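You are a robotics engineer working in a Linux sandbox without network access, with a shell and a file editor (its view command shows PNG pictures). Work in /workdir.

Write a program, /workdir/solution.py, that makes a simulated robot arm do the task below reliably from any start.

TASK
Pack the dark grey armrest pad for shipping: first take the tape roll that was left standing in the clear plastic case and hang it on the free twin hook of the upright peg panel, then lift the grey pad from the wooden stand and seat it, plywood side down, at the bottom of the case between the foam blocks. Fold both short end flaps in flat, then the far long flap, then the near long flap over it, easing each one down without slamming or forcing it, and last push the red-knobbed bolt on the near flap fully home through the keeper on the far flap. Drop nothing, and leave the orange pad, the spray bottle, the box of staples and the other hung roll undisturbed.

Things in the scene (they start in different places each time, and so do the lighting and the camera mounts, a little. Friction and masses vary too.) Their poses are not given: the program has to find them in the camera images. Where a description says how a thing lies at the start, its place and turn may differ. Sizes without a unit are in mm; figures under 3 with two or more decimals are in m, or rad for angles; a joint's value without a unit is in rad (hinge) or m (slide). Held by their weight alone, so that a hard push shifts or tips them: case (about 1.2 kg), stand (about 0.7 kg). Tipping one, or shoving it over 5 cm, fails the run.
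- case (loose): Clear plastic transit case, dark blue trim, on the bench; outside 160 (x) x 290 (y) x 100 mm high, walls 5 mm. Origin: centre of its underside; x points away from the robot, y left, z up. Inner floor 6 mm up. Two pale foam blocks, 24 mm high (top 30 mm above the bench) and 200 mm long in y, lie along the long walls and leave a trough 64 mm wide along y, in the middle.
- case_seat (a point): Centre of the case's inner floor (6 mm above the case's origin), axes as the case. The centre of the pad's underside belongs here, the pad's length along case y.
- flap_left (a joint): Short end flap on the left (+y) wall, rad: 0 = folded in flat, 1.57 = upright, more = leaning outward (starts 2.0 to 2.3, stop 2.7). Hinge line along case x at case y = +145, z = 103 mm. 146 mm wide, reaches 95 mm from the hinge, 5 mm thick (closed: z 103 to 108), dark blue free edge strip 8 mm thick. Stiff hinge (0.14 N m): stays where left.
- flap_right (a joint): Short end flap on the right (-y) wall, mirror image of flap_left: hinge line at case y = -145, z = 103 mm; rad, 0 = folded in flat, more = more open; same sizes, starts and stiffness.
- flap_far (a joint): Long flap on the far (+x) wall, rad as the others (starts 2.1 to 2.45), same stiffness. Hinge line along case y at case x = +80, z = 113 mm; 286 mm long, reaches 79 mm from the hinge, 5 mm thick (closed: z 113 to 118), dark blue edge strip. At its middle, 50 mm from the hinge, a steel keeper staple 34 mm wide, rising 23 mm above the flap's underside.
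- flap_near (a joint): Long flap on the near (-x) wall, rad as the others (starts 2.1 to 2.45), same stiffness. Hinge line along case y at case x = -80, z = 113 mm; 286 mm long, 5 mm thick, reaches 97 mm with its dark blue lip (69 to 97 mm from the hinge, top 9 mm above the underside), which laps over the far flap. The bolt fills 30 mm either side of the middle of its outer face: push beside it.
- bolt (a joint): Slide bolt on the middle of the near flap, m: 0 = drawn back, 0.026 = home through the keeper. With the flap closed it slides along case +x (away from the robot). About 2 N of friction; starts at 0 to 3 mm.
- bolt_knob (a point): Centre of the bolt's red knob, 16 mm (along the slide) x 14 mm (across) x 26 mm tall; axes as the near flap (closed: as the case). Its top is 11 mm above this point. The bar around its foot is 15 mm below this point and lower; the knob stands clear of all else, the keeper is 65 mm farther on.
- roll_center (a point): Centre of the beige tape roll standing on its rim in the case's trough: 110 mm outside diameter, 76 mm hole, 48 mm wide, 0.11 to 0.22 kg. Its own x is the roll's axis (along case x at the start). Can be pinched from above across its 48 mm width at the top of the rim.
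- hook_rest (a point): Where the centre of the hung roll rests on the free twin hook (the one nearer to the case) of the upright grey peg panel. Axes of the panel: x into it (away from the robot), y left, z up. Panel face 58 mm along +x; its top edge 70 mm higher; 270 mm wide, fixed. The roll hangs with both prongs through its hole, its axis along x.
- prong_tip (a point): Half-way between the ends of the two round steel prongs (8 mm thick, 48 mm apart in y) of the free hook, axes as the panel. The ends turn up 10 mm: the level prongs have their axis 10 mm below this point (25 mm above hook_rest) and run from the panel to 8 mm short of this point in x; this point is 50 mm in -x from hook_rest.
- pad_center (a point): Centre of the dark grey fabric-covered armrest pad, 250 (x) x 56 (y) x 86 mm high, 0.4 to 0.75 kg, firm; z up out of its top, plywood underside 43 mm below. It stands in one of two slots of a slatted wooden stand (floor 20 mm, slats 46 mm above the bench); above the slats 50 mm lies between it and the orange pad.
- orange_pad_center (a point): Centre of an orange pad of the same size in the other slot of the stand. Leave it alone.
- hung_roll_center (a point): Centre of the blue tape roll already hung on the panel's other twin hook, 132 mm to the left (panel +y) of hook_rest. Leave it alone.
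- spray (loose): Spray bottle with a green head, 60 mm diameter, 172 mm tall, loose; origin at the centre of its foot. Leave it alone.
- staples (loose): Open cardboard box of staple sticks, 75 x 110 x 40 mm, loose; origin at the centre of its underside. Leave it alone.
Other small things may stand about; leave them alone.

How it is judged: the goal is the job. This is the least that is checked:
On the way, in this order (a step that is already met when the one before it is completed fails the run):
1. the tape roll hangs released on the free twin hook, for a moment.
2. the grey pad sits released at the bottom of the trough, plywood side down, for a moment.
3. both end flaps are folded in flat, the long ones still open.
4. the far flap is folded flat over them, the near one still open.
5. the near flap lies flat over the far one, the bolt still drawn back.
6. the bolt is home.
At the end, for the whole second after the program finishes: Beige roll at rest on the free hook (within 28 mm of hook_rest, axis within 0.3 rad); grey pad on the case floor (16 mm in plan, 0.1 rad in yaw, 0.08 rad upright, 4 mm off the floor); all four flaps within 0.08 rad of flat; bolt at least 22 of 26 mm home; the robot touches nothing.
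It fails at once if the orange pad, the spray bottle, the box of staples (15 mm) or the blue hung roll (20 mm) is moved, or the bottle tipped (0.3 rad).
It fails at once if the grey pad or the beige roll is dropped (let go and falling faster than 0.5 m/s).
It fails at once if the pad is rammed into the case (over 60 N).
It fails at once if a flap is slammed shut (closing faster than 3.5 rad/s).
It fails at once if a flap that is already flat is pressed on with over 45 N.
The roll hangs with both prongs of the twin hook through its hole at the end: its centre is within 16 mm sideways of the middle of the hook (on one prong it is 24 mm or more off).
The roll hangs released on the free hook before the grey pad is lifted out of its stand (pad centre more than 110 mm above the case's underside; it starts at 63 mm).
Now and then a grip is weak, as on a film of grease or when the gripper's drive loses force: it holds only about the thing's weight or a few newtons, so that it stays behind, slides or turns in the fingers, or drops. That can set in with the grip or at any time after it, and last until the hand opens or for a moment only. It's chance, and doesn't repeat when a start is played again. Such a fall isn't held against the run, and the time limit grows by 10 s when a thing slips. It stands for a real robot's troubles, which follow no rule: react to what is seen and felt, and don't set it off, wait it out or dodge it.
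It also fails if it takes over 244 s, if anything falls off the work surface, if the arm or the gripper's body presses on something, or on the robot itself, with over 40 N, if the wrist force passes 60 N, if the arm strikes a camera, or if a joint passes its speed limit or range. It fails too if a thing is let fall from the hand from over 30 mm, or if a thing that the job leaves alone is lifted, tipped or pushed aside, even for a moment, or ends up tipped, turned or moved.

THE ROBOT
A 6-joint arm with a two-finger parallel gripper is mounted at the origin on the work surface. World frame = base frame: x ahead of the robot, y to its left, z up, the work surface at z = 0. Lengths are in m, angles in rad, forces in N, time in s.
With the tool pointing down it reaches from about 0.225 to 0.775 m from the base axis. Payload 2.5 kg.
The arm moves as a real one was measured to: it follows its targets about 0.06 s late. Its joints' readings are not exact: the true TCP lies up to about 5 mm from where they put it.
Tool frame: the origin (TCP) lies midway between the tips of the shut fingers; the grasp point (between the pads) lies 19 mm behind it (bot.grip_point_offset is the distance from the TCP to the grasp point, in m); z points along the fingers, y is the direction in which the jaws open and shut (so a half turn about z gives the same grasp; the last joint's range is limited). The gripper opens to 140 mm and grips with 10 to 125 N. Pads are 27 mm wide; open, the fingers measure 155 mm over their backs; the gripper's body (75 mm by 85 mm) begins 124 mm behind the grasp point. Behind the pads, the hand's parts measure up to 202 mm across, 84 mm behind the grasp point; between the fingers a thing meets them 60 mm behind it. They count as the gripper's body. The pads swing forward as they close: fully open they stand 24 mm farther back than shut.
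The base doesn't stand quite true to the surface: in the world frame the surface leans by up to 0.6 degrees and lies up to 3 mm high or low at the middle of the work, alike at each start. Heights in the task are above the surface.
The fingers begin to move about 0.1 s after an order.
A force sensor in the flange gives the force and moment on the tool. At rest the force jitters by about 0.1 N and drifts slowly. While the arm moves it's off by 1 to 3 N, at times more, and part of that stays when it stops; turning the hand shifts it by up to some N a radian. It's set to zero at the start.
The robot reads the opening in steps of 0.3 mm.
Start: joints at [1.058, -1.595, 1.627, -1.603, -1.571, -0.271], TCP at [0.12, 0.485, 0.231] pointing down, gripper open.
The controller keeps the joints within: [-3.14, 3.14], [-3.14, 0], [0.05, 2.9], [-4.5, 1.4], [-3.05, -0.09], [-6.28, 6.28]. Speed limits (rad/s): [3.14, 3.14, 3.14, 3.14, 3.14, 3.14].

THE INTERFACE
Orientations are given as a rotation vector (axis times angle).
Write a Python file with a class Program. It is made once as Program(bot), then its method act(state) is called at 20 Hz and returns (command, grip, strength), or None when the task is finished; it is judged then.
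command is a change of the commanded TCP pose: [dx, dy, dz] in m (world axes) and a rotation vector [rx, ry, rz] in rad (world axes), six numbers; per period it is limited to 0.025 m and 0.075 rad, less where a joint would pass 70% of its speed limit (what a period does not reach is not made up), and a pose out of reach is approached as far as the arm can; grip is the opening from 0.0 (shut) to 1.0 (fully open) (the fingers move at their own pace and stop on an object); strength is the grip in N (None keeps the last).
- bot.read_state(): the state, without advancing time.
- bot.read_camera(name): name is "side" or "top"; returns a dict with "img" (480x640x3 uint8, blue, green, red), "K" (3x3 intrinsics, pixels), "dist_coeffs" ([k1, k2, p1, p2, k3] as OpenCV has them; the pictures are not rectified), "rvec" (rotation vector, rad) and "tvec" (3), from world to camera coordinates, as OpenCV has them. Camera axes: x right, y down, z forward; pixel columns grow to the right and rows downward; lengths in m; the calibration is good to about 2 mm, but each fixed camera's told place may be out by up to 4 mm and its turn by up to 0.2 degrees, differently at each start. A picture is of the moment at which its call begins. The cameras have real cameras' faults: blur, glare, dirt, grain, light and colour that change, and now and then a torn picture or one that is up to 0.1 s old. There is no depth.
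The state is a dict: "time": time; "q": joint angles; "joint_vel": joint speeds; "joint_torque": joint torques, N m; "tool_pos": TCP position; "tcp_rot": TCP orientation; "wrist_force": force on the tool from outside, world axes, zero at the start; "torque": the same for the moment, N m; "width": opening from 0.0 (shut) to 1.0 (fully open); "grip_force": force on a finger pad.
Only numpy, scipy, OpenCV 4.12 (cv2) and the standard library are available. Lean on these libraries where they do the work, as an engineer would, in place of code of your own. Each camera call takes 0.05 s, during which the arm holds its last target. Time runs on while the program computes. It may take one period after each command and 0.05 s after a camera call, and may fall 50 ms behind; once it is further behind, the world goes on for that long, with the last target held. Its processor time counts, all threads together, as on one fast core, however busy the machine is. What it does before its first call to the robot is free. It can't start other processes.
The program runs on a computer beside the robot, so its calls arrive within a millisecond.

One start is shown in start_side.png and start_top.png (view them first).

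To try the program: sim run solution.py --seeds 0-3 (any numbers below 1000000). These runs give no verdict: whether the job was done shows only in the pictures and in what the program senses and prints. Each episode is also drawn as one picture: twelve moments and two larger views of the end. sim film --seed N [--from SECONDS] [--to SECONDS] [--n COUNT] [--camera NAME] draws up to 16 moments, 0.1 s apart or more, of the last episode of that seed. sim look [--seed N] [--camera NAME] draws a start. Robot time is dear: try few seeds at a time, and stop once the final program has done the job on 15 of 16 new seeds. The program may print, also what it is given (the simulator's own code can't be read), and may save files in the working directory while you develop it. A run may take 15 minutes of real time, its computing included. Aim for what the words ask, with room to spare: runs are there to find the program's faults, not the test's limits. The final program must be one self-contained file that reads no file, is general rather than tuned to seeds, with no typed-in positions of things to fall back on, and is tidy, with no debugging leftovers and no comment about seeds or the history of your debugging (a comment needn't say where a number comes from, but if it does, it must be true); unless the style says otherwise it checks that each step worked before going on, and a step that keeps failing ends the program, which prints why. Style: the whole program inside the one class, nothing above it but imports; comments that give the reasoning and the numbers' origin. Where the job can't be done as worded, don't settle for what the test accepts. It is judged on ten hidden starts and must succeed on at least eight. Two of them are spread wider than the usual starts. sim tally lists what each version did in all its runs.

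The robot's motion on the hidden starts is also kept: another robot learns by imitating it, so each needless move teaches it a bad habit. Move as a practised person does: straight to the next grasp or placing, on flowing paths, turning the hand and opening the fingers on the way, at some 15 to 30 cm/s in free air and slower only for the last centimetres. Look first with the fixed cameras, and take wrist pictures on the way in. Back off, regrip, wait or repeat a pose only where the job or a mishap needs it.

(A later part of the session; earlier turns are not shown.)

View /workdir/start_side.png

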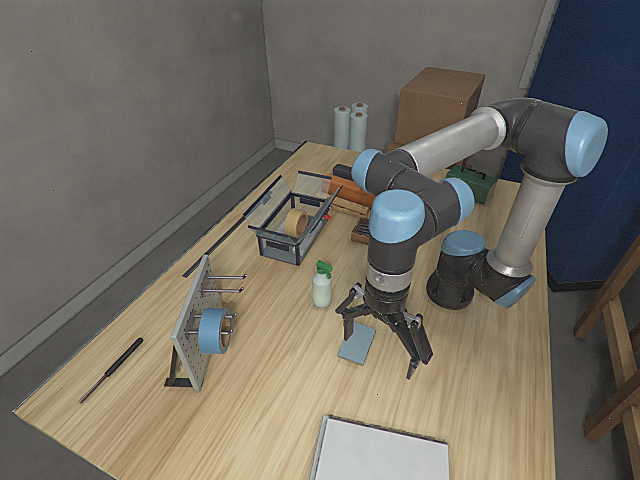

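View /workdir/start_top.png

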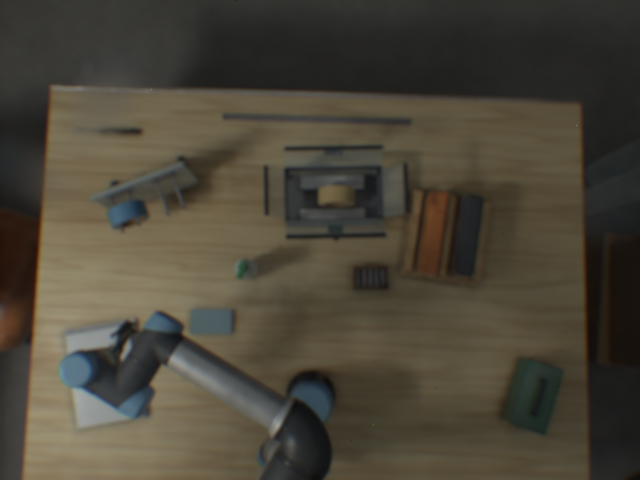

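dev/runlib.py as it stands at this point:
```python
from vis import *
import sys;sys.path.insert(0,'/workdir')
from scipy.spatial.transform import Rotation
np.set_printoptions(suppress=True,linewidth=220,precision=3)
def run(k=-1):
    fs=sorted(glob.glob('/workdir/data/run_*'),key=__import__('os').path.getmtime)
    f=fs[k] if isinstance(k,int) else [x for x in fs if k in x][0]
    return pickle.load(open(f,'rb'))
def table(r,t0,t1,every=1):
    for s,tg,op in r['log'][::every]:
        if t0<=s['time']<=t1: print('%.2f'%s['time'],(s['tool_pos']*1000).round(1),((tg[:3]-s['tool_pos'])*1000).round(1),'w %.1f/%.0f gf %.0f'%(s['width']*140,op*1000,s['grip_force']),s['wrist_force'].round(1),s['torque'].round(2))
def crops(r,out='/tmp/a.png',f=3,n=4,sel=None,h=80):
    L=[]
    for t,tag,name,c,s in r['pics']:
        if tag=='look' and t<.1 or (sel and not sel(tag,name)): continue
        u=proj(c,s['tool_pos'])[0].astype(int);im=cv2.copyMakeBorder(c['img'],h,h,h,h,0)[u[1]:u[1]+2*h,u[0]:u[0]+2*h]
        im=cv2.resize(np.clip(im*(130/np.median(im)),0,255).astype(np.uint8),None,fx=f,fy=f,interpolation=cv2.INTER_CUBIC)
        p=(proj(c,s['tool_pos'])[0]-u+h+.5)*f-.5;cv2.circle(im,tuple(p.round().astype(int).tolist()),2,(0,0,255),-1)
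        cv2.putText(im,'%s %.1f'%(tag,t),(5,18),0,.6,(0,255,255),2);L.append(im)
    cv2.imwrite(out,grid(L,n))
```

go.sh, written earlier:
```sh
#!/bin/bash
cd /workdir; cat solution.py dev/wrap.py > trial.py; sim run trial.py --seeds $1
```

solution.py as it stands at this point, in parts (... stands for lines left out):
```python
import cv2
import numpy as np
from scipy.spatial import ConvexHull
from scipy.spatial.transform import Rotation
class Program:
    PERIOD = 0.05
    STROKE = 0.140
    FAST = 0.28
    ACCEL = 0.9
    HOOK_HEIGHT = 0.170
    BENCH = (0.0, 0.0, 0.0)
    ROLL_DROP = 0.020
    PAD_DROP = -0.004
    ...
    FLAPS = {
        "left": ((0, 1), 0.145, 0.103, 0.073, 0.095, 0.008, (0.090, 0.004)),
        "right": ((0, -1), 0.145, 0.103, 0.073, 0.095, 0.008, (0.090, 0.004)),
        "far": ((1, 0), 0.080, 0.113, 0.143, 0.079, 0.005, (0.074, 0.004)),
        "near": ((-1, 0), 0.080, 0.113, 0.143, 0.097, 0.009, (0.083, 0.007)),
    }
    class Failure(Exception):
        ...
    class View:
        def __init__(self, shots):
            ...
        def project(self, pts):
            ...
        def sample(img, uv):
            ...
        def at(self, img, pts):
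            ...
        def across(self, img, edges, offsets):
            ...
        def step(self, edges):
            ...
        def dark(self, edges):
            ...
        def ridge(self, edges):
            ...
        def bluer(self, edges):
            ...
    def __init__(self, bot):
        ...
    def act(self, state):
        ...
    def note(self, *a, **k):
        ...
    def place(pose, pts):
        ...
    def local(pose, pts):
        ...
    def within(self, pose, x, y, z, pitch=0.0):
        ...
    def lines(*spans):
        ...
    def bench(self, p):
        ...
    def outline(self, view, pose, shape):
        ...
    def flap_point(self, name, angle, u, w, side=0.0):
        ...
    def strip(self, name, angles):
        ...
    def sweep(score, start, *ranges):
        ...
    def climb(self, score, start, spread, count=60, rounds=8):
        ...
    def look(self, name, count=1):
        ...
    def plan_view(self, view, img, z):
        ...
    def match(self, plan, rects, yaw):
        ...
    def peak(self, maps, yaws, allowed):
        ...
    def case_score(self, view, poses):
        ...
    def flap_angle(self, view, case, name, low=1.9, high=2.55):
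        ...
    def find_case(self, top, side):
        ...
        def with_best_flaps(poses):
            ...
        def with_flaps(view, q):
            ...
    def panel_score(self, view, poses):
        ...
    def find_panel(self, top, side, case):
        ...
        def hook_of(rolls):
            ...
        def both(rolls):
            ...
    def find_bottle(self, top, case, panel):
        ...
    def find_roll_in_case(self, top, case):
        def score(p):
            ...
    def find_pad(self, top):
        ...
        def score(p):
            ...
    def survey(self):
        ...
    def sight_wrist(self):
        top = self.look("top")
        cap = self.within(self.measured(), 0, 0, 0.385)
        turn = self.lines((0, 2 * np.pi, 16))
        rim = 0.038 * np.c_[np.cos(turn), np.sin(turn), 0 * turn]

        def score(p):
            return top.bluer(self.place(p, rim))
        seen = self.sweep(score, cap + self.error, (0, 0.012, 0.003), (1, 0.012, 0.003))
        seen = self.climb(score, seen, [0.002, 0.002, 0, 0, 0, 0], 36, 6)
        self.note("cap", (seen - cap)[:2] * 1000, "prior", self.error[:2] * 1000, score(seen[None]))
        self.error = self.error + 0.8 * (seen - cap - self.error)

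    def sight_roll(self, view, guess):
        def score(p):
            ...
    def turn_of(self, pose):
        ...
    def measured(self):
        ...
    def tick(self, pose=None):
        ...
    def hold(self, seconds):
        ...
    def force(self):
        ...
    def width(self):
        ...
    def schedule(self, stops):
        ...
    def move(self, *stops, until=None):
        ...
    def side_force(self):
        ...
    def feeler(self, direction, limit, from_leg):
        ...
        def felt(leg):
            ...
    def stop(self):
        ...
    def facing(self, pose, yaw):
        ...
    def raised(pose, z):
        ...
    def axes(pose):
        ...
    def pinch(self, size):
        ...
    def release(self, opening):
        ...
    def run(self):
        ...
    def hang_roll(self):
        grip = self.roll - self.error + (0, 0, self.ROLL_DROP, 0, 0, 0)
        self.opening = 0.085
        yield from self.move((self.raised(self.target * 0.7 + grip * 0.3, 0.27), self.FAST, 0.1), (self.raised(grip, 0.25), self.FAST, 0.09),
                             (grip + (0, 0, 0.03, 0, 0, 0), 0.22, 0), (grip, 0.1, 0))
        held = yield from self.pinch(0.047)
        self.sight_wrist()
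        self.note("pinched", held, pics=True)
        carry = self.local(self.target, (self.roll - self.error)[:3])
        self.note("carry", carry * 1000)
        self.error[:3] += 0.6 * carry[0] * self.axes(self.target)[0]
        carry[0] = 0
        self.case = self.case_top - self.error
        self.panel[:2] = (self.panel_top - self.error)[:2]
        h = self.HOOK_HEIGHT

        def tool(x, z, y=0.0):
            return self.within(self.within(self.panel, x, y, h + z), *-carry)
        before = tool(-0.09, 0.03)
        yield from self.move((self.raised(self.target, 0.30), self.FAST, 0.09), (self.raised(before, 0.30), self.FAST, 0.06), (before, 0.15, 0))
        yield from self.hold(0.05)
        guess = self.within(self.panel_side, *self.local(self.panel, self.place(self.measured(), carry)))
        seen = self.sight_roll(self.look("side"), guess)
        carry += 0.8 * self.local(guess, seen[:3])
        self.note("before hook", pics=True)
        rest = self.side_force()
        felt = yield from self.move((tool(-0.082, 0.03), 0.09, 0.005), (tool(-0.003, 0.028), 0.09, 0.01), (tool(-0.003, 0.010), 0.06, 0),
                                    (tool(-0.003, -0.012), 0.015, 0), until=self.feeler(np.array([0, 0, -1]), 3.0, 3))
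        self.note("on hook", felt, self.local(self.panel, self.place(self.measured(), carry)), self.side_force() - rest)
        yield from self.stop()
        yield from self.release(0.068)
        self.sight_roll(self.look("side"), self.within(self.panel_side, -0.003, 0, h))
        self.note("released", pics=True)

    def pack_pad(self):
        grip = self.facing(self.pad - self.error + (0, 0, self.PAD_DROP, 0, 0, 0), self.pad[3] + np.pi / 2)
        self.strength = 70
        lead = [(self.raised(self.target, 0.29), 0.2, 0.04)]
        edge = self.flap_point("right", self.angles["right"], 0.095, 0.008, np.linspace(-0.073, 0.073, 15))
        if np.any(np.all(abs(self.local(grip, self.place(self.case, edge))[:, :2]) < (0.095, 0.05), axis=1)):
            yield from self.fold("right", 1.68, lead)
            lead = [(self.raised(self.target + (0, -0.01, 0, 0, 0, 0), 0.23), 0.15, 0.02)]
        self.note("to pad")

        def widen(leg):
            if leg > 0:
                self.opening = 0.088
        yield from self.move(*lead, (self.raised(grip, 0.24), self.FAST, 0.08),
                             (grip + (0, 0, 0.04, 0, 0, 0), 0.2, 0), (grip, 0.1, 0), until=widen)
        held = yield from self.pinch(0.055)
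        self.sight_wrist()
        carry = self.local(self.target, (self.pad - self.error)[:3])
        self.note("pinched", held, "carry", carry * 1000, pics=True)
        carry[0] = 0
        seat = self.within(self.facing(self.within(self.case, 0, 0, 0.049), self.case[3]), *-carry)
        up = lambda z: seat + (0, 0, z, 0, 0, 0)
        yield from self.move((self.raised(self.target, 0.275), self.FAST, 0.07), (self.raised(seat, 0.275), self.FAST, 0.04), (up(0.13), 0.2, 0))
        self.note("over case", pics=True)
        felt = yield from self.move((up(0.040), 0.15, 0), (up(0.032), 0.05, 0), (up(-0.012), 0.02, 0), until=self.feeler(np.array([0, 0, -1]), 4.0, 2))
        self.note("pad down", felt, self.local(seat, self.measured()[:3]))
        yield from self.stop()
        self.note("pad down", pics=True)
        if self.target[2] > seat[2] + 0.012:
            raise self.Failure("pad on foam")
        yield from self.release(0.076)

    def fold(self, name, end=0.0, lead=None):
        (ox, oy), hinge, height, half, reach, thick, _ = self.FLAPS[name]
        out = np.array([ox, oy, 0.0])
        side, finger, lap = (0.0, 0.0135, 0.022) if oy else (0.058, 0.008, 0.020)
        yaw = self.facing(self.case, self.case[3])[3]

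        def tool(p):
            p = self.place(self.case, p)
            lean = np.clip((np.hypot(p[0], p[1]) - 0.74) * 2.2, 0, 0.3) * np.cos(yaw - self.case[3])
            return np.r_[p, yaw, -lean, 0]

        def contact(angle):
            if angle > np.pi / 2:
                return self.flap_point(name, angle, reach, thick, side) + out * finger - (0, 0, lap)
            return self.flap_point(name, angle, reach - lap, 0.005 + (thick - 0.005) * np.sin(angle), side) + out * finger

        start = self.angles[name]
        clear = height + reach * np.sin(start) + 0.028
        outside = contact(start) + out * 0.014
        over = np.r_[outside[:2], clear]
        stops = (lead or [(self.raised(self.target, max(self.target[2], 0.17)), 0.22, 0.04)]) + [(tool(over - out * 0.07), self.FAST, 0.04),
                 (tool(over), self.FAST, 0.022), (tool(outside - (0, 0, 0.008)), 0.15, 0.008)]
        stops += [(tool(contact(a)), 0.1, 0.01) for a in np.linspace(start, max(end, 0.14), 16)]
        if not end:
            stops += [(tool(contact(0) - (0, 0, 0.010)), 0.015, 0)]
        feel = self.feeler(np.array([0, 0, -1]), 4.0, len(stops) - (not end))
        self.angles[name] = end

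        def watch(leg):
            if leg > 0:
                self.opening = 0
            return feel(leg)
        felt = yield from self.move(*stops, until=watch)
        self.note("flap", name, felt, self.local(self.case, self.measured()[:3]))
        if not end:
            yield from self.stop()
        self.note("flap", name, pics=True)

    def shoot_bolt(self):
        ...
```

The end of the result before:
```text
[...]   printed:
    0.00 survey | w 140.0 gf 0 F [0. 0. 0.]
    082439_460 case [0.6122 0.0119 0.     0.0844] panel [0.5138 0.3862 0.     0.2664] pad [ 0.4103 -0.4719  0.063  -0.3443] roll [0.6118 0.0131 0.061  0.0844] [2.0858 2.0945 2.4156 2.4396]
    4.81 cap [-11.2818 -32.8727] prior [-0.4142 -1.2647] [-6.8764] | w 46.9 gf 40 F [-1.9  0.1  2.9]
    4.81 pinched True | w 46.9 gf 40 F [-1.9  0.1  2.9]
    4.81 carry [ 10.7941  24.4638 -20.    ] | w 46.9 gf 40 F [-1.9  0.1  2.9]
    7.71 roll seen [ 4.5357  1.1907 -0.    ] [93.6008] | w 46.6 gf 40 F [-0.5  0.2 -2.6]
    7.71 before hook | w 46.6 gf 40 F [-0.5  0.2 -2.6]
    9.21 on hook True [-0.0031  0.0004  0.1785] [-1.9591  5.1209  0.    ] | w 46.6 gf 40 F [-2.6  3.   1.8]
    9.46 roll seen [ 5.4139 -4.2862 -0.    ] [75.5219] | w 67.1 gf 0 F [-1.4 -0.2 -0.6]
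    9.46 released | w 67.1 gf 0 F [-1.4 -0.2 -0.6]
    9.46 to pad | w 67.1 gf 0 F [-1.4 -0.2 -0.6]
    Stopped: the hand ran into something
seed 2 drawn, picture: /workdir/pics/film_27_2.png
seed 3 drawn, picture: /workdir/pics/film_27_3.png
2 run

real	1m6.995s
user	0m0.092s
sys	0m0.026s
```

```bash
cd /workdir/dev; python3 -c "
from runlib import *
r=run('082439_360');table(r,9.4,10.1);table(r,13.6,18,2)
r=run('082439_460');table(r,3.8,4.9);table(r,8.8,9.5);table(r,12.4,18)"
```

```bash
cd /workdir; sim film --seed 2 --from 13.2 --to 16.6 --n 12
```

```text
9.40 [381.5 428.9 218.2] [ 9.3  1.4 -0.6] w 46.9/0 gf 39 [-0.1  0.5 -1.4] [ 0.01  0.01 -0.  ]
9.45 [385.9 429.6 218. ] [ 8.2  1.2 -2.6] w 46.9/0 gf 39 [ 0.3 -0.1 -0.8] [ 0.01 -0.03 -0.01]
9.50 [390.2 430.3 217.4] [ 5.6  0.8 -5.7] w 46.9/0 gf 39 [ 0.5 -0.7 -1.5] [ 0.02 -0.09  0.  ]
9.55 [393.6 430.8 215.4] [ 2.4  0.3 -7.6] w 46.9/0 gf 39 [ 1.3  0.4 -0.9] [ 0.01 -0.18  0.01]
9.60 [395.5 431.  212. ] [ 0.5  0.1 -7.2] w 46.9/0 gf 39 [ 1.5 -0.6 -2. ] [ 0.02 -0.17  0.01]
9.65 [396.  431.  208.2] [ 0.   0.1 -6.3] w 46.9/0 gf 39 [ 1.8 -0.8 -1.2] [ 0.01 -0.06  0.01]
9.70 [396. 431. 205.] [ 0.   0.1 -5.4] w 46.9/0 gf 39 [ 0.8 -0.4 -1.4] [ 0.   -0.03  0.01]
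9.75 [396.  431.  202.1] [ 0.1  0.1 -3.5] w 46.9/0 gf 39 [ 0.5 -0.2 -1.7] [ 0.02 -0.02  0.01]
9.80 [396.  431.1 199.9] [0. 0. 0.] w 46.9/0 gf 49 [-1.7 -2.2 14.2] [-0.44  0.25 -0.01]
9.85 [396.3 431.2 199.9] [-0.2 -0.1 -0. ] w 46.9/68 gf 51 [-4.8 -3.8 15.6] [-1.03  1.17  0.02]
9.90 [396.1 431.2 200.4] [-0.1 -0.1 -0.5] w 46.9/68 gf 44 [-2.6 -1.8  4.7] [-0.5  0.7  0. ]
9.95 [396.1 431.2 200.5] [-0.1 -0.1 -0.5] w 46.9/68 gf 44 [-2.1 -1.3  4.1] [-0.38  0.53 -0.  ]
10.00 [396.  431.1 200.2] [-0.  -0.  -0.3] w 56.7/68 gf 0 [-0.3 -0.2 -0.4] [-0.02  0.03  0.  ]
10.05 [396.  431.1 200. ] [ 0. -0.  1.] w 67.1/68 gf 0 [ 0.1 -0.1 -0. ] [-0.02  0.01 -0.  ]
13.65 [ 541.2 -312.6  201.2] [ -0.7  -6.4 -11.4] w 0.0/0 gf 0 [ 1.  -1.2  1.5] [-0.18  0.04 -0.01]
13.75 [ 540.6 -318.9  190.5] [ -0.2  -0.6 -16.3] w 0.0/0 gf 0 [ 0.5 -1.6  0.1] [-0.16  0.04  0.  ]
13.85 [ 540.4 -319.7  175.2] [  0.    0.2 -15.8] w 0.0/0 gf 0 [ 0.5 -1.5 -0.5] [-0.03  0.03 -0.  ]
13.95 [ 540.8 -321.5  161.9] [ -0.3   2.4 -14.2] w -0.0/0 gf 6 [-0.8 -7.5 10.3] [-2.58  0.2  -0.01]
14.05 [ 540.4 -320.   149.3] [ 0.5  5.2 -3.7] w -0.0/0 gf 4 [ 0.2 -6.   3.8] [-1.98  0.22  0.01]
14.15 [ 540.7 -316.   146.2] [1.1 9.6 4.1] w -0.0/0 gf 3 [ 0.8 -7.5  2. ] [-2.18  0.21  0.  ]
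14.25 [ 541.4 -307.5  149.9] [1.1 8.9 6.6] w 0.0/0 gf 1 [-0.1 -4.  -1.3] [-1.23  0.14 -0.03]
14.35 [ 542.4 -299.7  156.2] [1.  9.2 6. ] w 0.0/0 gf 2 [-0.6 -5.7 -0.6] [-1.49  0.17 -0.02]
14.45 [ 543.3 -291.8  162. ] [1.  9.9 4.9] w 0.0/0 gf 2 [-0.3 -5.2  0.5] [-1.58  0.17 -0.01]
14.55 [ 544.2 -283.2  166.9] [ 1.  10.5  3.8] w -0.0/0 gf 2 [-1.3 -4.8  0.6] [-1.67  0.16  0.  ]
14.65 [ 545.1 -274.2  170.9] [ 1.  10.9  2.7] w -0.0/0 gf 3 [-0.3 -5.2  2.9] [-1.76  0.18 -0.02]
14.75 [ 546.1 -265.1  173.9] [0.5 6.1 0.7] w -0.0/0 gf 2 [ 0.2 -4.4  3. ] [-1.54  0.17 -0.01]
14.95 [ 546.6 -259.8  175.2] [-0.1 -0.1  3.7] w 0.0/0 gf 2 [ 0.1 -4.8  1.8] [-1.43 -0.02 -0.02]
15.05 [ 546.4 -259.7  178.7] [ 0.2 -2.4 12.9] w 0.0/0 gf 0 [ 0.1  0.7 -1.3] [0.04 0.02 0.01]
15.15 [ 546.4 -261.8  190.5] [ 0.1 -2.9 15.8] w 0.0/0 gf 0 [ 0.1  0.4 -0. ] [-0.01  0.02 -0.01]
15.25 [ 546.6 -264.6  205.3] [-0.1 -3.1 15.3] w 0.0/0 gf 0 [-1.1  0.8 -1.3] [-0.01  0.03 -0.  ]
15.35 [ 546.6 -267.5  219.6] [-0.6 -2.9  9.1] w 0.0/0 gf 0 [-0.2  0.3  1.7] [-0.03  0.02 -0.01]
15.45 [ 546.1 -270.4  228.3] [-1.2 -3.1  2.4] w 0.0/88 gf 0 [-0.2 -0.4  2. ] [-0.01 -0.01 -0.01]
15.55 [ 545.1 -273.4  230.9] [-1.7 -4.3  0.5] w 0.0/88 gf 0 [0.1 0.7 0.7] [0.02 0.   0.01]
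15.65 [ 543.5 -277.4  231.4] [-1.8 -4.9  0.7] w 22.5/88 gf 0 [ 0.9  1.  -0.1] [-0.01  0.02 -0.  ]
15.75 [ 541.7 -281.9  232. ] [-1.8 -4.9  0.8] w 47.4/88 gf 0 [-0.6  1.9  0.7] [-0.02  0.02  0.01]
15.85 [ 540.  -286.5  232.8] [-1.8 -4.9  0.8] w 72.3/88 gf 0 [0.  1.6 1.3] [-0.02  0.02  0.01]
15.95 [ 538.3 -291.1  233.5] [-1.8 -4.8  0.8] w 88.0/88 gf 0 [2.1 0.6 0.9] [-0.04  0.02  0.01]
16.05 [ 536.6 -295.7  234.2] [-1.8 -4.9  0.8] w 88.0/88 gf 0 [0.1 1.2 0.2] [-0.03  0.02  0.01]
16.15 [ 534.9 -300.2  234.9] [-1.8 -4.9  0.8] w 88.0/88 gf 0 [-0.5  0.5 -1. ] [-0.03  0.03 -0.01]
16.25 [ 533.2 -304.8  235.7] [-1.8 -4.9  0.8] w 88.0/88 gf 0 [0.1 1.4 0.2] [-0.02  0.02  0.02]
16.35 [ 531.5 -309.4  236.4] [-1.8 -4.8  0.8] w 88.0/88 gf 0 [1.6 1.5 1.2] [-0.02  0.03  0.01]
16.45 [ 529.8 -314.   237.1] [-1.8 -4.9  0.8] w 88.0/88 gf 0 [-0.3  1.7 -1. ] [-0.05  0.02  0.01]
16.55 [ 528.  -318.5  237.8] [-1.8 -4.8 -0.4] w 88.0/88 gf 0 [ 0.   1.1 -0.1] [-0.02  0.01  0.01]
16.65 [ 526.4 -323.2  237.4] [-1.7 -4.1 -6.8] w 88.0/88 gf 0 [0.2 1.5 1. ] [-0.03  0.02  0.  ]
16.75 [ 525.  -327.2  231.2] [ -1.3  -2.8 -13.7] w 88.0/88 gf 0 [-2.1  0.7  2.1] [-0.06  0.01  0.01]
16.85 [ 524.  -330.   218.4] [ -0.9  -1.6 -21.1] w 88.0/88 gf 0 [-0.5  1.   1.2] [-0.05  0.03  0.01]
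16.95 [ 523.4 -331.8  198.7] [ -0.5  -0.4 -26.3] w 88.0/88 gf 0 [0.1 1.  1.8] [-0.06  0.02  0.02]
17.05 [ 522.9 -332.2  174.1] [ -0.   -0.  -21.8] w 88.0/88 gf 0 [-0.6  2.6  0. ] [-0.04  0.02  0.02]
17.15 [ 522.9 -332.2  153.4] [  0.   0. -21.] w 88.0/88 gf 0 [-2.5  2.2 -0.5] [-0.04  0.01  0.02]
17.25 [ 523.  -332.2  133.7] [ -0.   0. -21.] w 88.0/88 gf 0 [-0.7  2.3 -0.1] [-0.02  0.01  0.01]
17.35 [ 522.9 -332.2  114. ] [  0.   -0.  -15.8] w 88.0/88 gf 0 [-1.5  4.1 -0.9] [-0.02  0.01  0.03]
17.45 [ 522.7 -332.    98.8] [  0.2  -0.2 -10.6] w 88.0/88 gf 6 [-1.5  6.7  4.4] [-0.14  0.11  0.01]
3.81 [612.2  14.3  95.9] [  0.    0.  -10.4] w 84.9/85 gf 0 [ 0.3  1.  -0.4] [-0.    0.01 -0.01]
3.86 [612.2  14.3  90.9] [-0.  -0.  -8.8] w 84.9/85 gf 0 [-1.3  0.6 -1.6] [-0.03  0.02  0.  ]
3.91 [612.1  14.3  86.2] [ 0.1 -0.  -5.2] w 84.9/85 gf 0 [-0.1  1.  -1.2] [-0.02  0.01  0.01]
3.96 [612.   14.4  82.7] [ 0.2 -0.  -1.7] w 84.9/69 gf 0 [-0.3  0.4 -1.5] [-0.    0.02  0.  ]
4.01 [611.9  14.4  81.1] [ 0.2 -0.  -0.1] w 84.9/69 gf 0 [ 0.1 -0.3 -1.2] [-0.01  0.02 -0.01]
4.06 [612.   14.4  80.7] [ 0.2 -0.   0.3] w 84.9/69 gf 0 [-0.3 -0.2 -0.8] [-0.02  0.01  0.01]
4.11 [612.1  14.3  80.9] [ 0.1 -0.   0.1] w 75.1/69 gf 0 [-0.6 -0.1 -0.4] [-0.02  0.02  0.01]
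4.16 [612.2  14.3  80.9] [ 0.  -0.   0.1] w 69.3/66 gf 0 [-0.6 -0.3 -0.4] [-0.02  0.03  0.  ]
4.21 [612.2  14.3  81. ] [ 0. -0.  0.] w 69.0/64 gf 0 [-0.7 -0.  -0.4] [-0.01  0.02  0.01]
4.26 [612.2  14.3  81. ] [-0.  0.  0.] w 69.0/62 gf 0 [-0.6  0.1 -0.4] [-0.01  0.02  0.01]
4.31 [612.2  14.3  81. ] [-0.  0.  0.] w 66.6/59 gf 0 [-0.5 -0.3 -0.4] [-0.02  0.02 -0.  ]
4.36 [612.2  14.3  81. ] [-0.  0.  0.] w 64.1/56 gf 0 [-0.5 -0.2 -0.4] [-0.02  0.03 -0.  ]
4.41 [612.2  14.3  81. ] [-0.  0.  0.] w 61.6/54 gf 0 [-0.8  0.2 -0.6] [-0.03  0.01  0.02]
4.46 [612.2  14.3  81. ] [-0.  0.  0.] w 59.2/51 gf 0 [-1.1  0.  -0.5] [-0.02  0.03  0.01]
4.51 [612.2  14.3  81. ] [-0.  0. -0.] w 56.7/49 gf 0 [-0.7 -0.1 -0. ] [-0.02  0.03  0.01]
4.56 [612.2  14.3  81. ] [-0.  0.  0.] w 54.0/46 gf 0 [-0.8  0.1 -0.5] [-0.02  0.02  0.  ]
4.61 [612.2  14.3  81. ] [-0.  0. -0.] w 51.5/44 gf 0 [-0.6 -0.1 -0.2] [-0.02  0.03  0.  ]
4.66 [612.2  14.3  81. ] [0. 0. 0.] w 49.0/41 gf 0 [-0.9  0.1 -0.3] [-0.02  0.03  0.01]
4.71 [612.2  14.3  81.1] [-0.1  0.  -0.1] w 47.4/0 gf 22 [-1.8  0.4  1.3] [0.05 0.34 0.  ]
4.76 [612.3  14.3  81.2] [-0.1  0.  -0.2] w 46.9/0 gf 40 [-2.2  0.4  2.1] [0.04 0.43 0.  ]
4.81 [612.2  14.3  81.2] [-0.1  0.   0.9] w 46.9/0 gf 40 [-1.9  0.1  2.9] [0.07 0.43 0.01]
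8.81 [506.3 383.3 217.9] [ 7.4  2.  -3.3] w 46.6/0 gf 40 [-0.8 -0.8 -1.6] [-0.02 -0.01 -0.  ]
8.86 [510.3 384.4 217. ] [ 4.6  1.3 -6.4] w 46.6/0 gf 40 [-0.3 -0.1 -2.3] [ 0.01 -0.12 -0.  ]
8.91 [513.3 385.1 214.7] [ 1.7  0.5 -7.6] w 46.6/0 gf 40 [-0.2 -0.3 -1.7] [ 0.02 -0.14  0.01]
8.96 [514.7 385.5 211. ] [ 0.3  0.2 -6.8] w 46.6/0 gf 40 [ 1.2 -0.  -2.8] [ 0.03 -0.13  0.  ]
9.01 [515.  385.6 207.3] [ 0.   0.1 -6.1] w 46.6/0 gf 40 [ 0.5 -0.6 -3.1] [-0.01 -0.03  0.  ]
9.06 [514.9 385.6 204.2] [ 0.   0.1 -5. ] w 46.6/0 gf 40 [-0.6  1.1 -2.7] [-0.   -0.    0.02]
9.11 [514.9 385.6 201.4] [ 0.1  0.1 -3. ] w 46.6/0 gf 40 [-0.   0.2 -3.2] [-0.03  0.01  0.01]
9.16 [514.8 385.7 199.3] [ 0.2 -0.  -1.7] w 46.6/0 gf 40 [-1.5  1.9 -0.5] [ 0.86  0.26 -0.02]
9.21 [514.8 386.  198.5] [0. 0. 0.] w 46.6/0 gf 40 [-2.6  3.   1.8] [ 1.22  0.46 -0.03]
9.26 [514.7 386.3 198.1] [ 0.1 -0.3  0.4] w 46.6/68 gf 40 [-2.1  3.3  1.5] [ 1.29  0.32 -0.05]
9.31 [514.6 386.4 198.3] [ 0.2 -0.4  0.2] w 46.6/68 gf 40 [-2.2  2.4 -1.3] [ 0.84  0.22 -0.04]
9.36 [514.7 386.4 198.4] [ 0.2 -0.4  0.1] w 46.6/68 gf 40 [-1.8  2.3 -1.6] [ 0.8   0.17 -0.03]
9.41 [514.7 386.1 198.4] [ 0.1 -0.1  0.1] w 56.7/68 gf 0 [-1.2 -0.  -0.9] [-0.03  0.01  0.01]
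9.46 [514.8 386.1 198.4] [ 0.  -0.   1.1] w 67.1/68 gf 0 [-1.4 -0.2 -0.6] [-0.02  0.02  0.01]
12.41 [ 444.  -192.6  255.3] [ -3.6 -28.3  -1.7] w 88.0/88 gf 0 [-1.  -0.1 -0.7] [-0.03  0.04  0.01]
12.46 [ 442.4 -206.   254.5] [ -3.6 -28.3  -1.7] w 88.0/88 gf 0 [-1.6 -0.4 -2.3] [-0.03  0.03  0.  ]
12.51 [ 440.8 -219.3  253.7] [ -3.6 -28.3  -1.7] w 88.0/88 gf 0 [-1.9  0.4 -0.7] [-0.02  0.04  0.01]
12.56 [ 439.1 -232.6  252.9] [ -3.6 -28.3  -1.7] w 88.0/88 gf 0 [ 0.7 -0.1 -0.6] [-0.02  0.03  0.01]
12.61 [ 437.5 -245.9  252.1] [ -3.5 -28.3  -1.7] w 88.0/88 gf 0 [-1.5 -0.5 -2.1] [-0.04  0.04  0.01]
12.66 [ 435.9 -259.3  251.2] [ -3.5 -28.3  -1.7] w 88.0/88 gf 0 [-2.4 -0.3  0.1] [-0.03  0.05  0.01]
12.71 [ 434.2 -272.6  250.4] [ -3.5 -28.3  -1.7] w 88.0/88 gf 0 [-0.6  1.9 -0.9] [-0.03  0.04  0.01]
12.76 [ 432.6 -285.9  249.7] [ -3.6 -28.3  -1.7] w 88.0/88 gf 0 [-1.5 -0.8 -1.2] [-0.02  0.05  0.01]
12.81 [ 431.  -299.3  248.8] [ -3.5 -28.3  -1.7] w 88.0/88 gf 0 [-1.6  0.2  0.3] [-0.02  0.04  0.01]
12.86 [ 429.3 -312.6  248. ] [ -3.5 -28.3  -1.7] w 88.0/88 gf 0 [-2.8  0.3 -1.8] [-0.02  0.05  0.01]
12.91 [ 427.7 -325.9  247.3] [ -3.5 -28.3  -1.7] w 88.0/88 gf 0 [ 0.6  0.3 -1.6] [-0.03  0.02  0.01]
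12.96 [ 426.1 -339.3  246.5] [ -3.5 -28.3  -1.7] w 88.0/88 gf 0 [-0.3  0.2 -0.8] [-0.02  0.04  0.01]
13.01 [ 424.4 -352.6  245.7] [ -3.5 -28.3  -1.8] w 88.0/88 gf 0 [-1.1  0.7 -0.6] [-0.03  0.04  0.  ]
13.06 [ 422.8 -365.9  244.8] [ -3.5 -28.2  -2.8] w 88.0/88 gf 0 [-1.6 -0.7  0.2] [-0.02  0.04  0.01]
13.11 [ 421.2 -379.3  243.9] [ -3.5 -27.4  -5.6] w 88.0/88 gf 0 [-2.8 -1.  -0.5] [-0.04  0.05  0.03]
13.16 [ 419.6 -392.5  242.1] [ -3.2 -24.8  -9. ] w 88.0/88 gf 0 [-1.7  0.  -0.4] [-0.06  0.05  0.01]
13.21 [ 418.1 -405.1  238.8] [ -2.7 -20.9 -12.3] w 88.0/88 gf 0 [-3.4  0.  -0. ] [-0.16  0.06  0.01]
13.26 [ 416.7 -416.   233.7] [ -2.2 -17.1 -15.4] w 88.0/88 gf 0 [-4.2 -3.  -1.5] [-0.18  0.08  0.01]
13.31 [ 415.6 -425.   227.2] [ -1.7 -13.7 -18.6] w 88.0/88 gf 0 [-3.2 -2.   1.1] [-0.16  0.05  0.01]
13.36 [ 414.6 -432.3  219.1] [ -1.3 -10.5 -22.3] w 88.0/88 gf 0 [-1.3 -1.6  1.8] [-0.14  0.04  0.  ]
13.41 [ 414.  -438.2  209.6] [ -0.9  -7.  -26. ] w 88.0/88 gf 0 [-2.1 -2.   1.3] [-0.15  0.06  0.02]
13.46 [ 413.5 -442.4  198.2] [ -0.5  -3.5 -26.3] w 88.0/88 gf 0 [-0.7 -1.3  1. ] [-0.17  0.07 -0.  ]
13.51 [ 413.1 -445.   185.5] [ -0.2  -1.  -23.6] w 88.0/88 gf 0 [-0.9  0.  -2. ] [-0.16  0.06  0.  ]
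13.56 [ 412.8 -445.8  173.4] [  0.1  -0.1 -21.5] w 88.0/88 gf 0 [-3.1 -1.6 -4.2] [-0.09  0.07  0.  ]
13.61 [ 412.8 -446.   162.8] [  0.1   0.  -20.8] w 88.0/88 gf 0 [-2.4 -1.  -3.3] [-0.05  0.04  0.  ]
13.66 [ 412.9 -446.   153. ] [  0.1   0.1 -20.9] w 88.0/88 gf 0 [-1.8 -0.4  0.1] [-0.02  0.03  0.02]
13.71 [ 412.9 -446.   143.1] [  0.    0.1 -21. ] w 88.0/88 gf 0 [-2.8 -0.7 -1.7] [-0.02  0.04  0.01]
13.76 [ 412.9 -446.   133.2] [ -0.    0.  -20.9] w 88.0/88 gf 0 [-3.2 -1.6  0.7] [-0.04  0.05  0.02]
13.81 [ 413.  -446.   123.4] [ -0.    0.  -19.3] w 88.0/88 gf 0 [-2.6 -1.7 -0.2] [-0.03  0.03  0.01]
13.86 [ 412.9 -445.9  113.7] [  0.   -0.  -15.7] w 88.0/88 gf 0 [-2.7 -1.5 -2.2] [-0.02  0.04  0.01]
13.91 [ 412.8 -445.8  105.2] [  0.1  -0.2 -12.2] w 88.0/88 gf 0 [-1.6 -0.6 -2.5] [-0.02  0.05  0.02]
13.96 [ 412.8 -445.7   98.7] [  0.1  -0.2 -10.6] w 88.0/88 gf 0 [-2.6 -0.7 -0.6] [-0.03  0.05  0.01]
14.01 [ 412.5 -447.9   95.9] [ 0.4  1.9 -7.8] w 88.0/88 gf 39 [-25.3  13.7  76.1] [ 1.26  8.84 -1.21]
```

```text
picture: /workdir/pics/part_0_2.png
```

View /workdir/pics/part_0_2.png

View /workdir/pics/film_27_2.png

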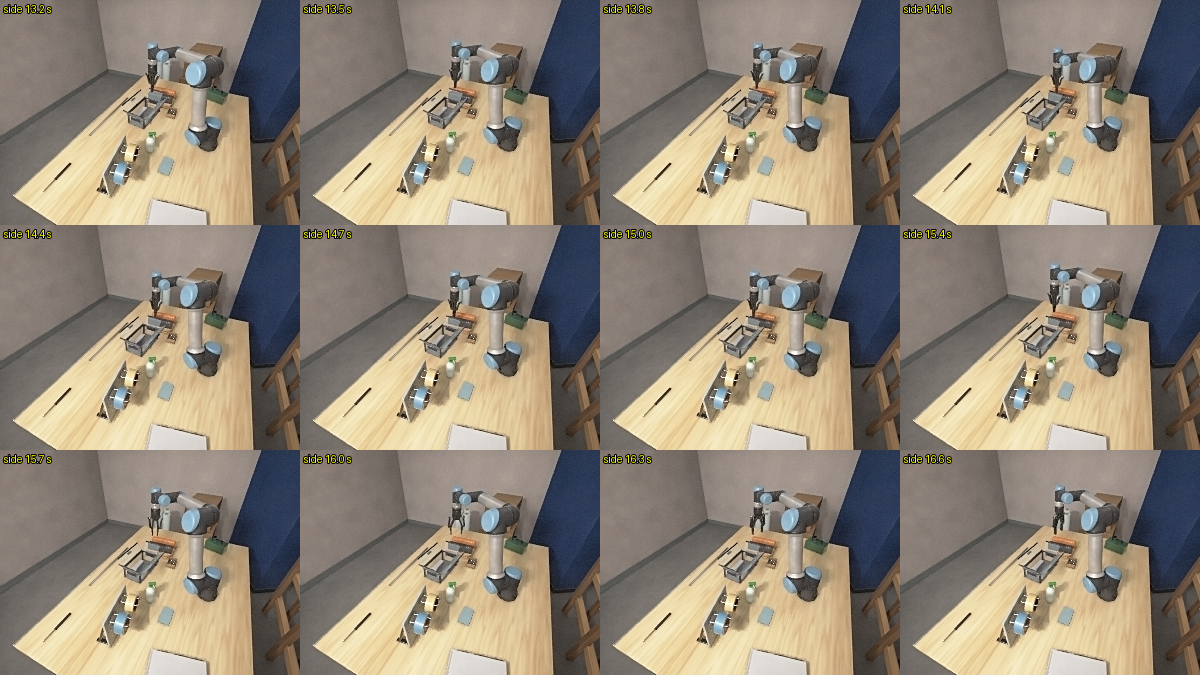

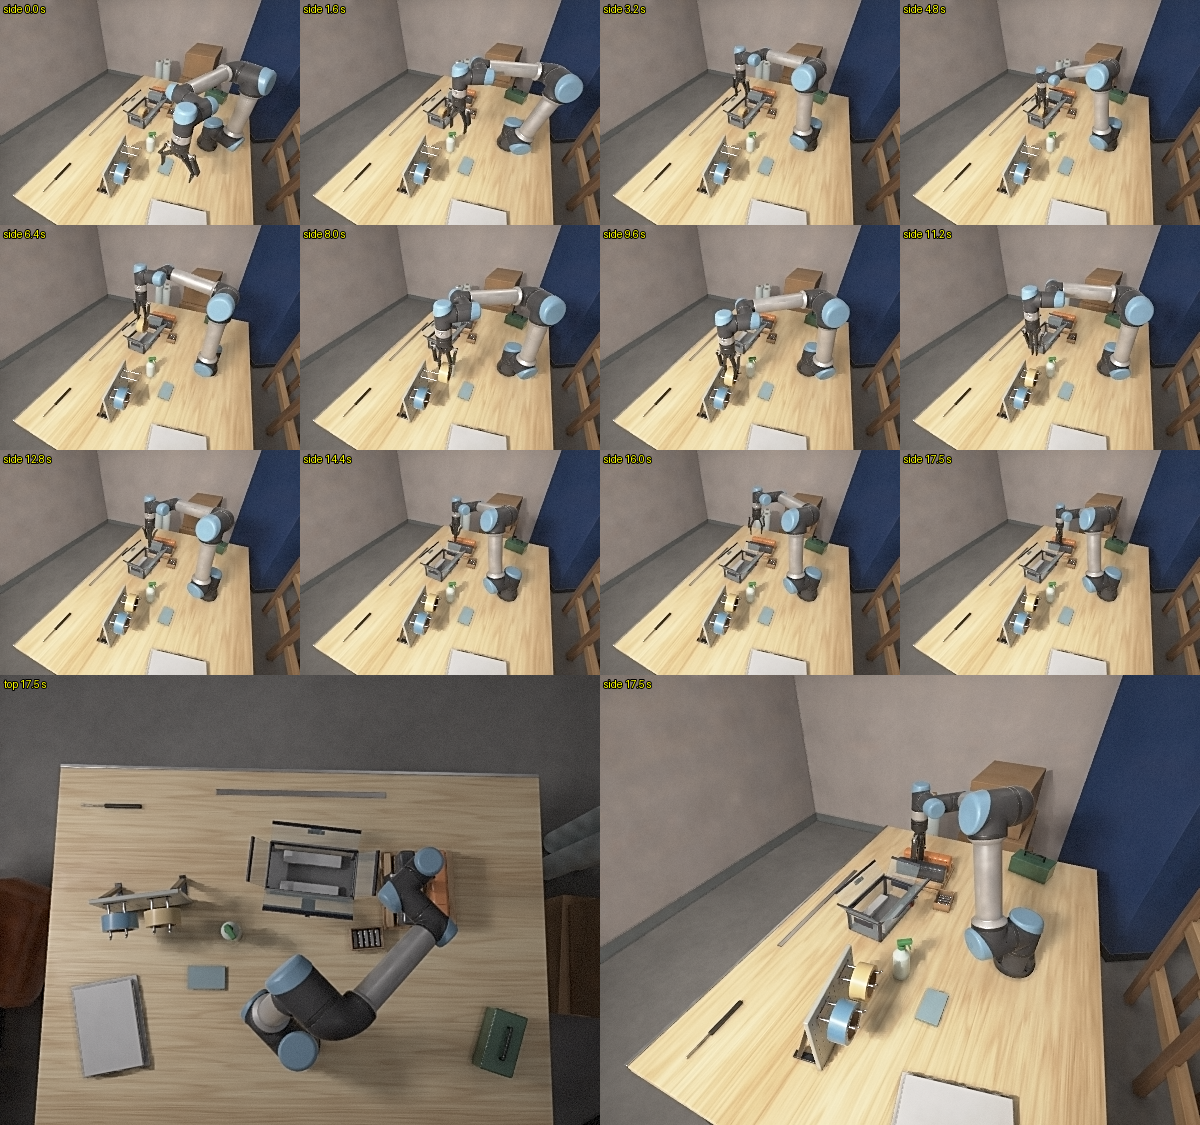

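```bash
cd /workdir; python3 - <<'E'
s=open('solution.py').read()
s=s.replace("turn = self.lines((0, 2 * np.pi, 16))","turn = self.lines((2 * np.pi, 0, 16))")
s=s.replace("""        self.error = self.error + 0.8 * (seen - cap - self.error)""","""        if score(seen[None])[0] > 25 and np.linalg.norm(seen - cap - self.error) < 0.012:
            self.error = self.error + 0.8 * (seen - cap - self.error)""")
s=s.replace("outside = contact(start) + out * 0.014","outside = contact(start) + out * 0.018")
s=s.replace("(tool(-0.003, 0.010), 0.06, 0)","(tool(-0.003, 0.018), 0.06, 0)").replace("tool(-0.09, 0.03)","tool(-0.09, 0.035)").replace("tool(-0.082, 0.03)","tool(-0.082, 0.035)").replace("tool(-0.003, 0.028)","tool(-0.003, 0.033)")
s=s.replace("(grip + (0, 0, 0.04, 0, 0, 0), 0.2, 0), (grip, 0.1, 0), until=widen)","(grip + (0, 0, 0.05, 0, 0, 0), 0.2, 0), (grip, 0.08, 0), until=widen)")
open('solution.py','w').write(s)
E
cd dev; python3 - <<'E'
from runlib import *
from solution import Program
for k in('082021','082439_360','082439_460'):
    r=run(k)
    for t,tag,n,c,s in r['pics']:
        if n=='top' and t>1:
            class B:
                def read_camera(b,n): return c
            p=Program(B());p.state=s;p.error=np.zeros(6);p.note=lambda *a:print(k,tag,*a);p.sight_wrist()
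E
./go.sh 3
```

```text
082021 at roll cap [4.395 4.239] prior [0. 0.] [69.791]
082021 pinched cap [3.925 5.224] prior [0. 0.] [68.413]
082021 before hook cap [ 5.846 -1.221] prior [0. 0.] [68.097]
082021 released cap [6.694 4.124] prior [0. 0.] [86.187]
082439_360 look cap [4.489 4.734] prior [0. 0.] [71.546]
082439_360 pinched cap [4.223 4.319] prior [0. 0.] [68.599]
082439_360 before hook cap [12.049  9.866] prior [0. 0.] [64.094]
082439_360 released cap [6.8   3.782] prior [0. 0.] [83.742]
082439_360 flap cap [4.738 5.976] prior [0. 0.] [78.877]
082439_460 look cap [-1.205  1.458] prior [0. 0.] [76.233]
082439_460 pinched cap [-1.085  1.622] prior [0. 0.] [76.303]
082439_460 before hook cap [ 0.171 -4.076] prior [0. 0.] [84.35]
082439_460 released cap [0.384 1.332] prior [0. 0.] [89.654]
seed 3: ran (45.61 s, 0.11 s of it while the program computed)
  peaks (forces smoothed over 0.04 s; joint_speed as a share of its limit): {'wrist_N': 15.47, 'joint_speed': 0.34}
  printed:
    0.00 survey | w 140.0 gf 0 F [0. 0. 0.]
    082625_599 case [0.6122 0.0119 0.     0.0844] panel [0.5138 0.3862 0.     0.2664] pad [ 0.4103 -0.4719  0.063  -0.3443] roll [0.6118 0.0131 0.061  0.0844] [2.0858 2.0945 2.4156 2.4396]
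    4.76 cap [-1.1056  1.5033] prior [-0.4142 -1.2647] [76.3733] | w 46.9 gf 40 F [-2.2  1.   2.3]
    4.76 pinched True | w 46.9 gf 40 F [-2.2  1.   2.3]
    4.76 carry [  0.3646  -2.2531 -20.    ] | w 46.9 gf 40 F [-2.2  1.   2.3]
    7.66 roll seen [-3.9857  1.5644 -0.    ] [93.3463] | w 46.6 gf 40 F [-0.6 -0.1 -3. ]
    7.66 before hook | w 46.6 gf 40 F [-0.6 -0.1 -3. ]
    9.81 on hook True [-0.003   0.0003  0.1773] [-1.4487  3.9533  0.    ] | w 46.6 gf 40 F [-1.5  2.5  0.6]
    10.06 roll seen [ 2.6785 -4.1369 -0.    ] [75.204] | w 67.1 gf 0 F [-0.9  0.3 -0.3]
    10.06 released | w 67.1 gf 0 F [-0.9  0.3 -0.3]
    10.06 to pad | w 67.1 gf 0 F [-0.9  0.3 -0.3]
    16.06 cap [1.1286 3.988 ] prior [-0.7494  0.9681] [79.2938] | w 54.5 gf 69 F [-2.8 -0.2  3.1]
    16.06 pinched True carry [-2.7812  0.5989  4.    ] | w 54.5 gf 69 F [-2.8 -0.2  3.1]
    19.81 over case | w 54.5 gf 70 F [ 0.7 -0.4 -6.7]
    22.26 pad down True [-0.0003  0.0001  0.0027] | w 54.5 gf 72 F [-7.1  1.3 13.5]
    22.31 pad down | w 54.5 gf 72 F [-4.4  1.4  8.9]
    26.86 flap right True [ 0.0003 -0.086   0.1088] | w 0.0 gf 7 F [-4.7  2.7 13.9]
    26.91 flap right | w 0.0 gf 7 F [-4.9  1.9 12.8]
    31.26 flap left True [0.0003 0.0863 0.1087] | w 0.0 gf 6 F [-3.3  1.3 10.7]
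    31.31 flap left | w 0.0 gf 6 F [-4.5  0.9 10.6]
    34.91 flap far True [0.03   0.058  0.1193] | w 0.0 gf 4 F [-0.1  0.4  5.9]
    34.96 flap far | w -0.0 gf 4 F [-2.3  0.3  7.6]
    39.06 flap near True [-0.0118  0.058   0.1224] | w -0.0 gf 9 F [-0.3  0.5 16.9]
    39.11 flap near | w -0.0 gf 7 F [-4.9  0.5 14.4]
    40.11 bolt | w -0.0 gf 0 F [-0.7 -0.1 -0.8]
    43.16 bolt True [-0.0225 -0.0001  0.146 ] | w -0.0 gf 5 F [-11.1  -1.    6.9]
    44.21 end | w -0.0 gf 0 F [-1.3  0.1 -0.3]
seed 3 drawn, picture: /workdir/pics/film_28_3.png
1 run
```

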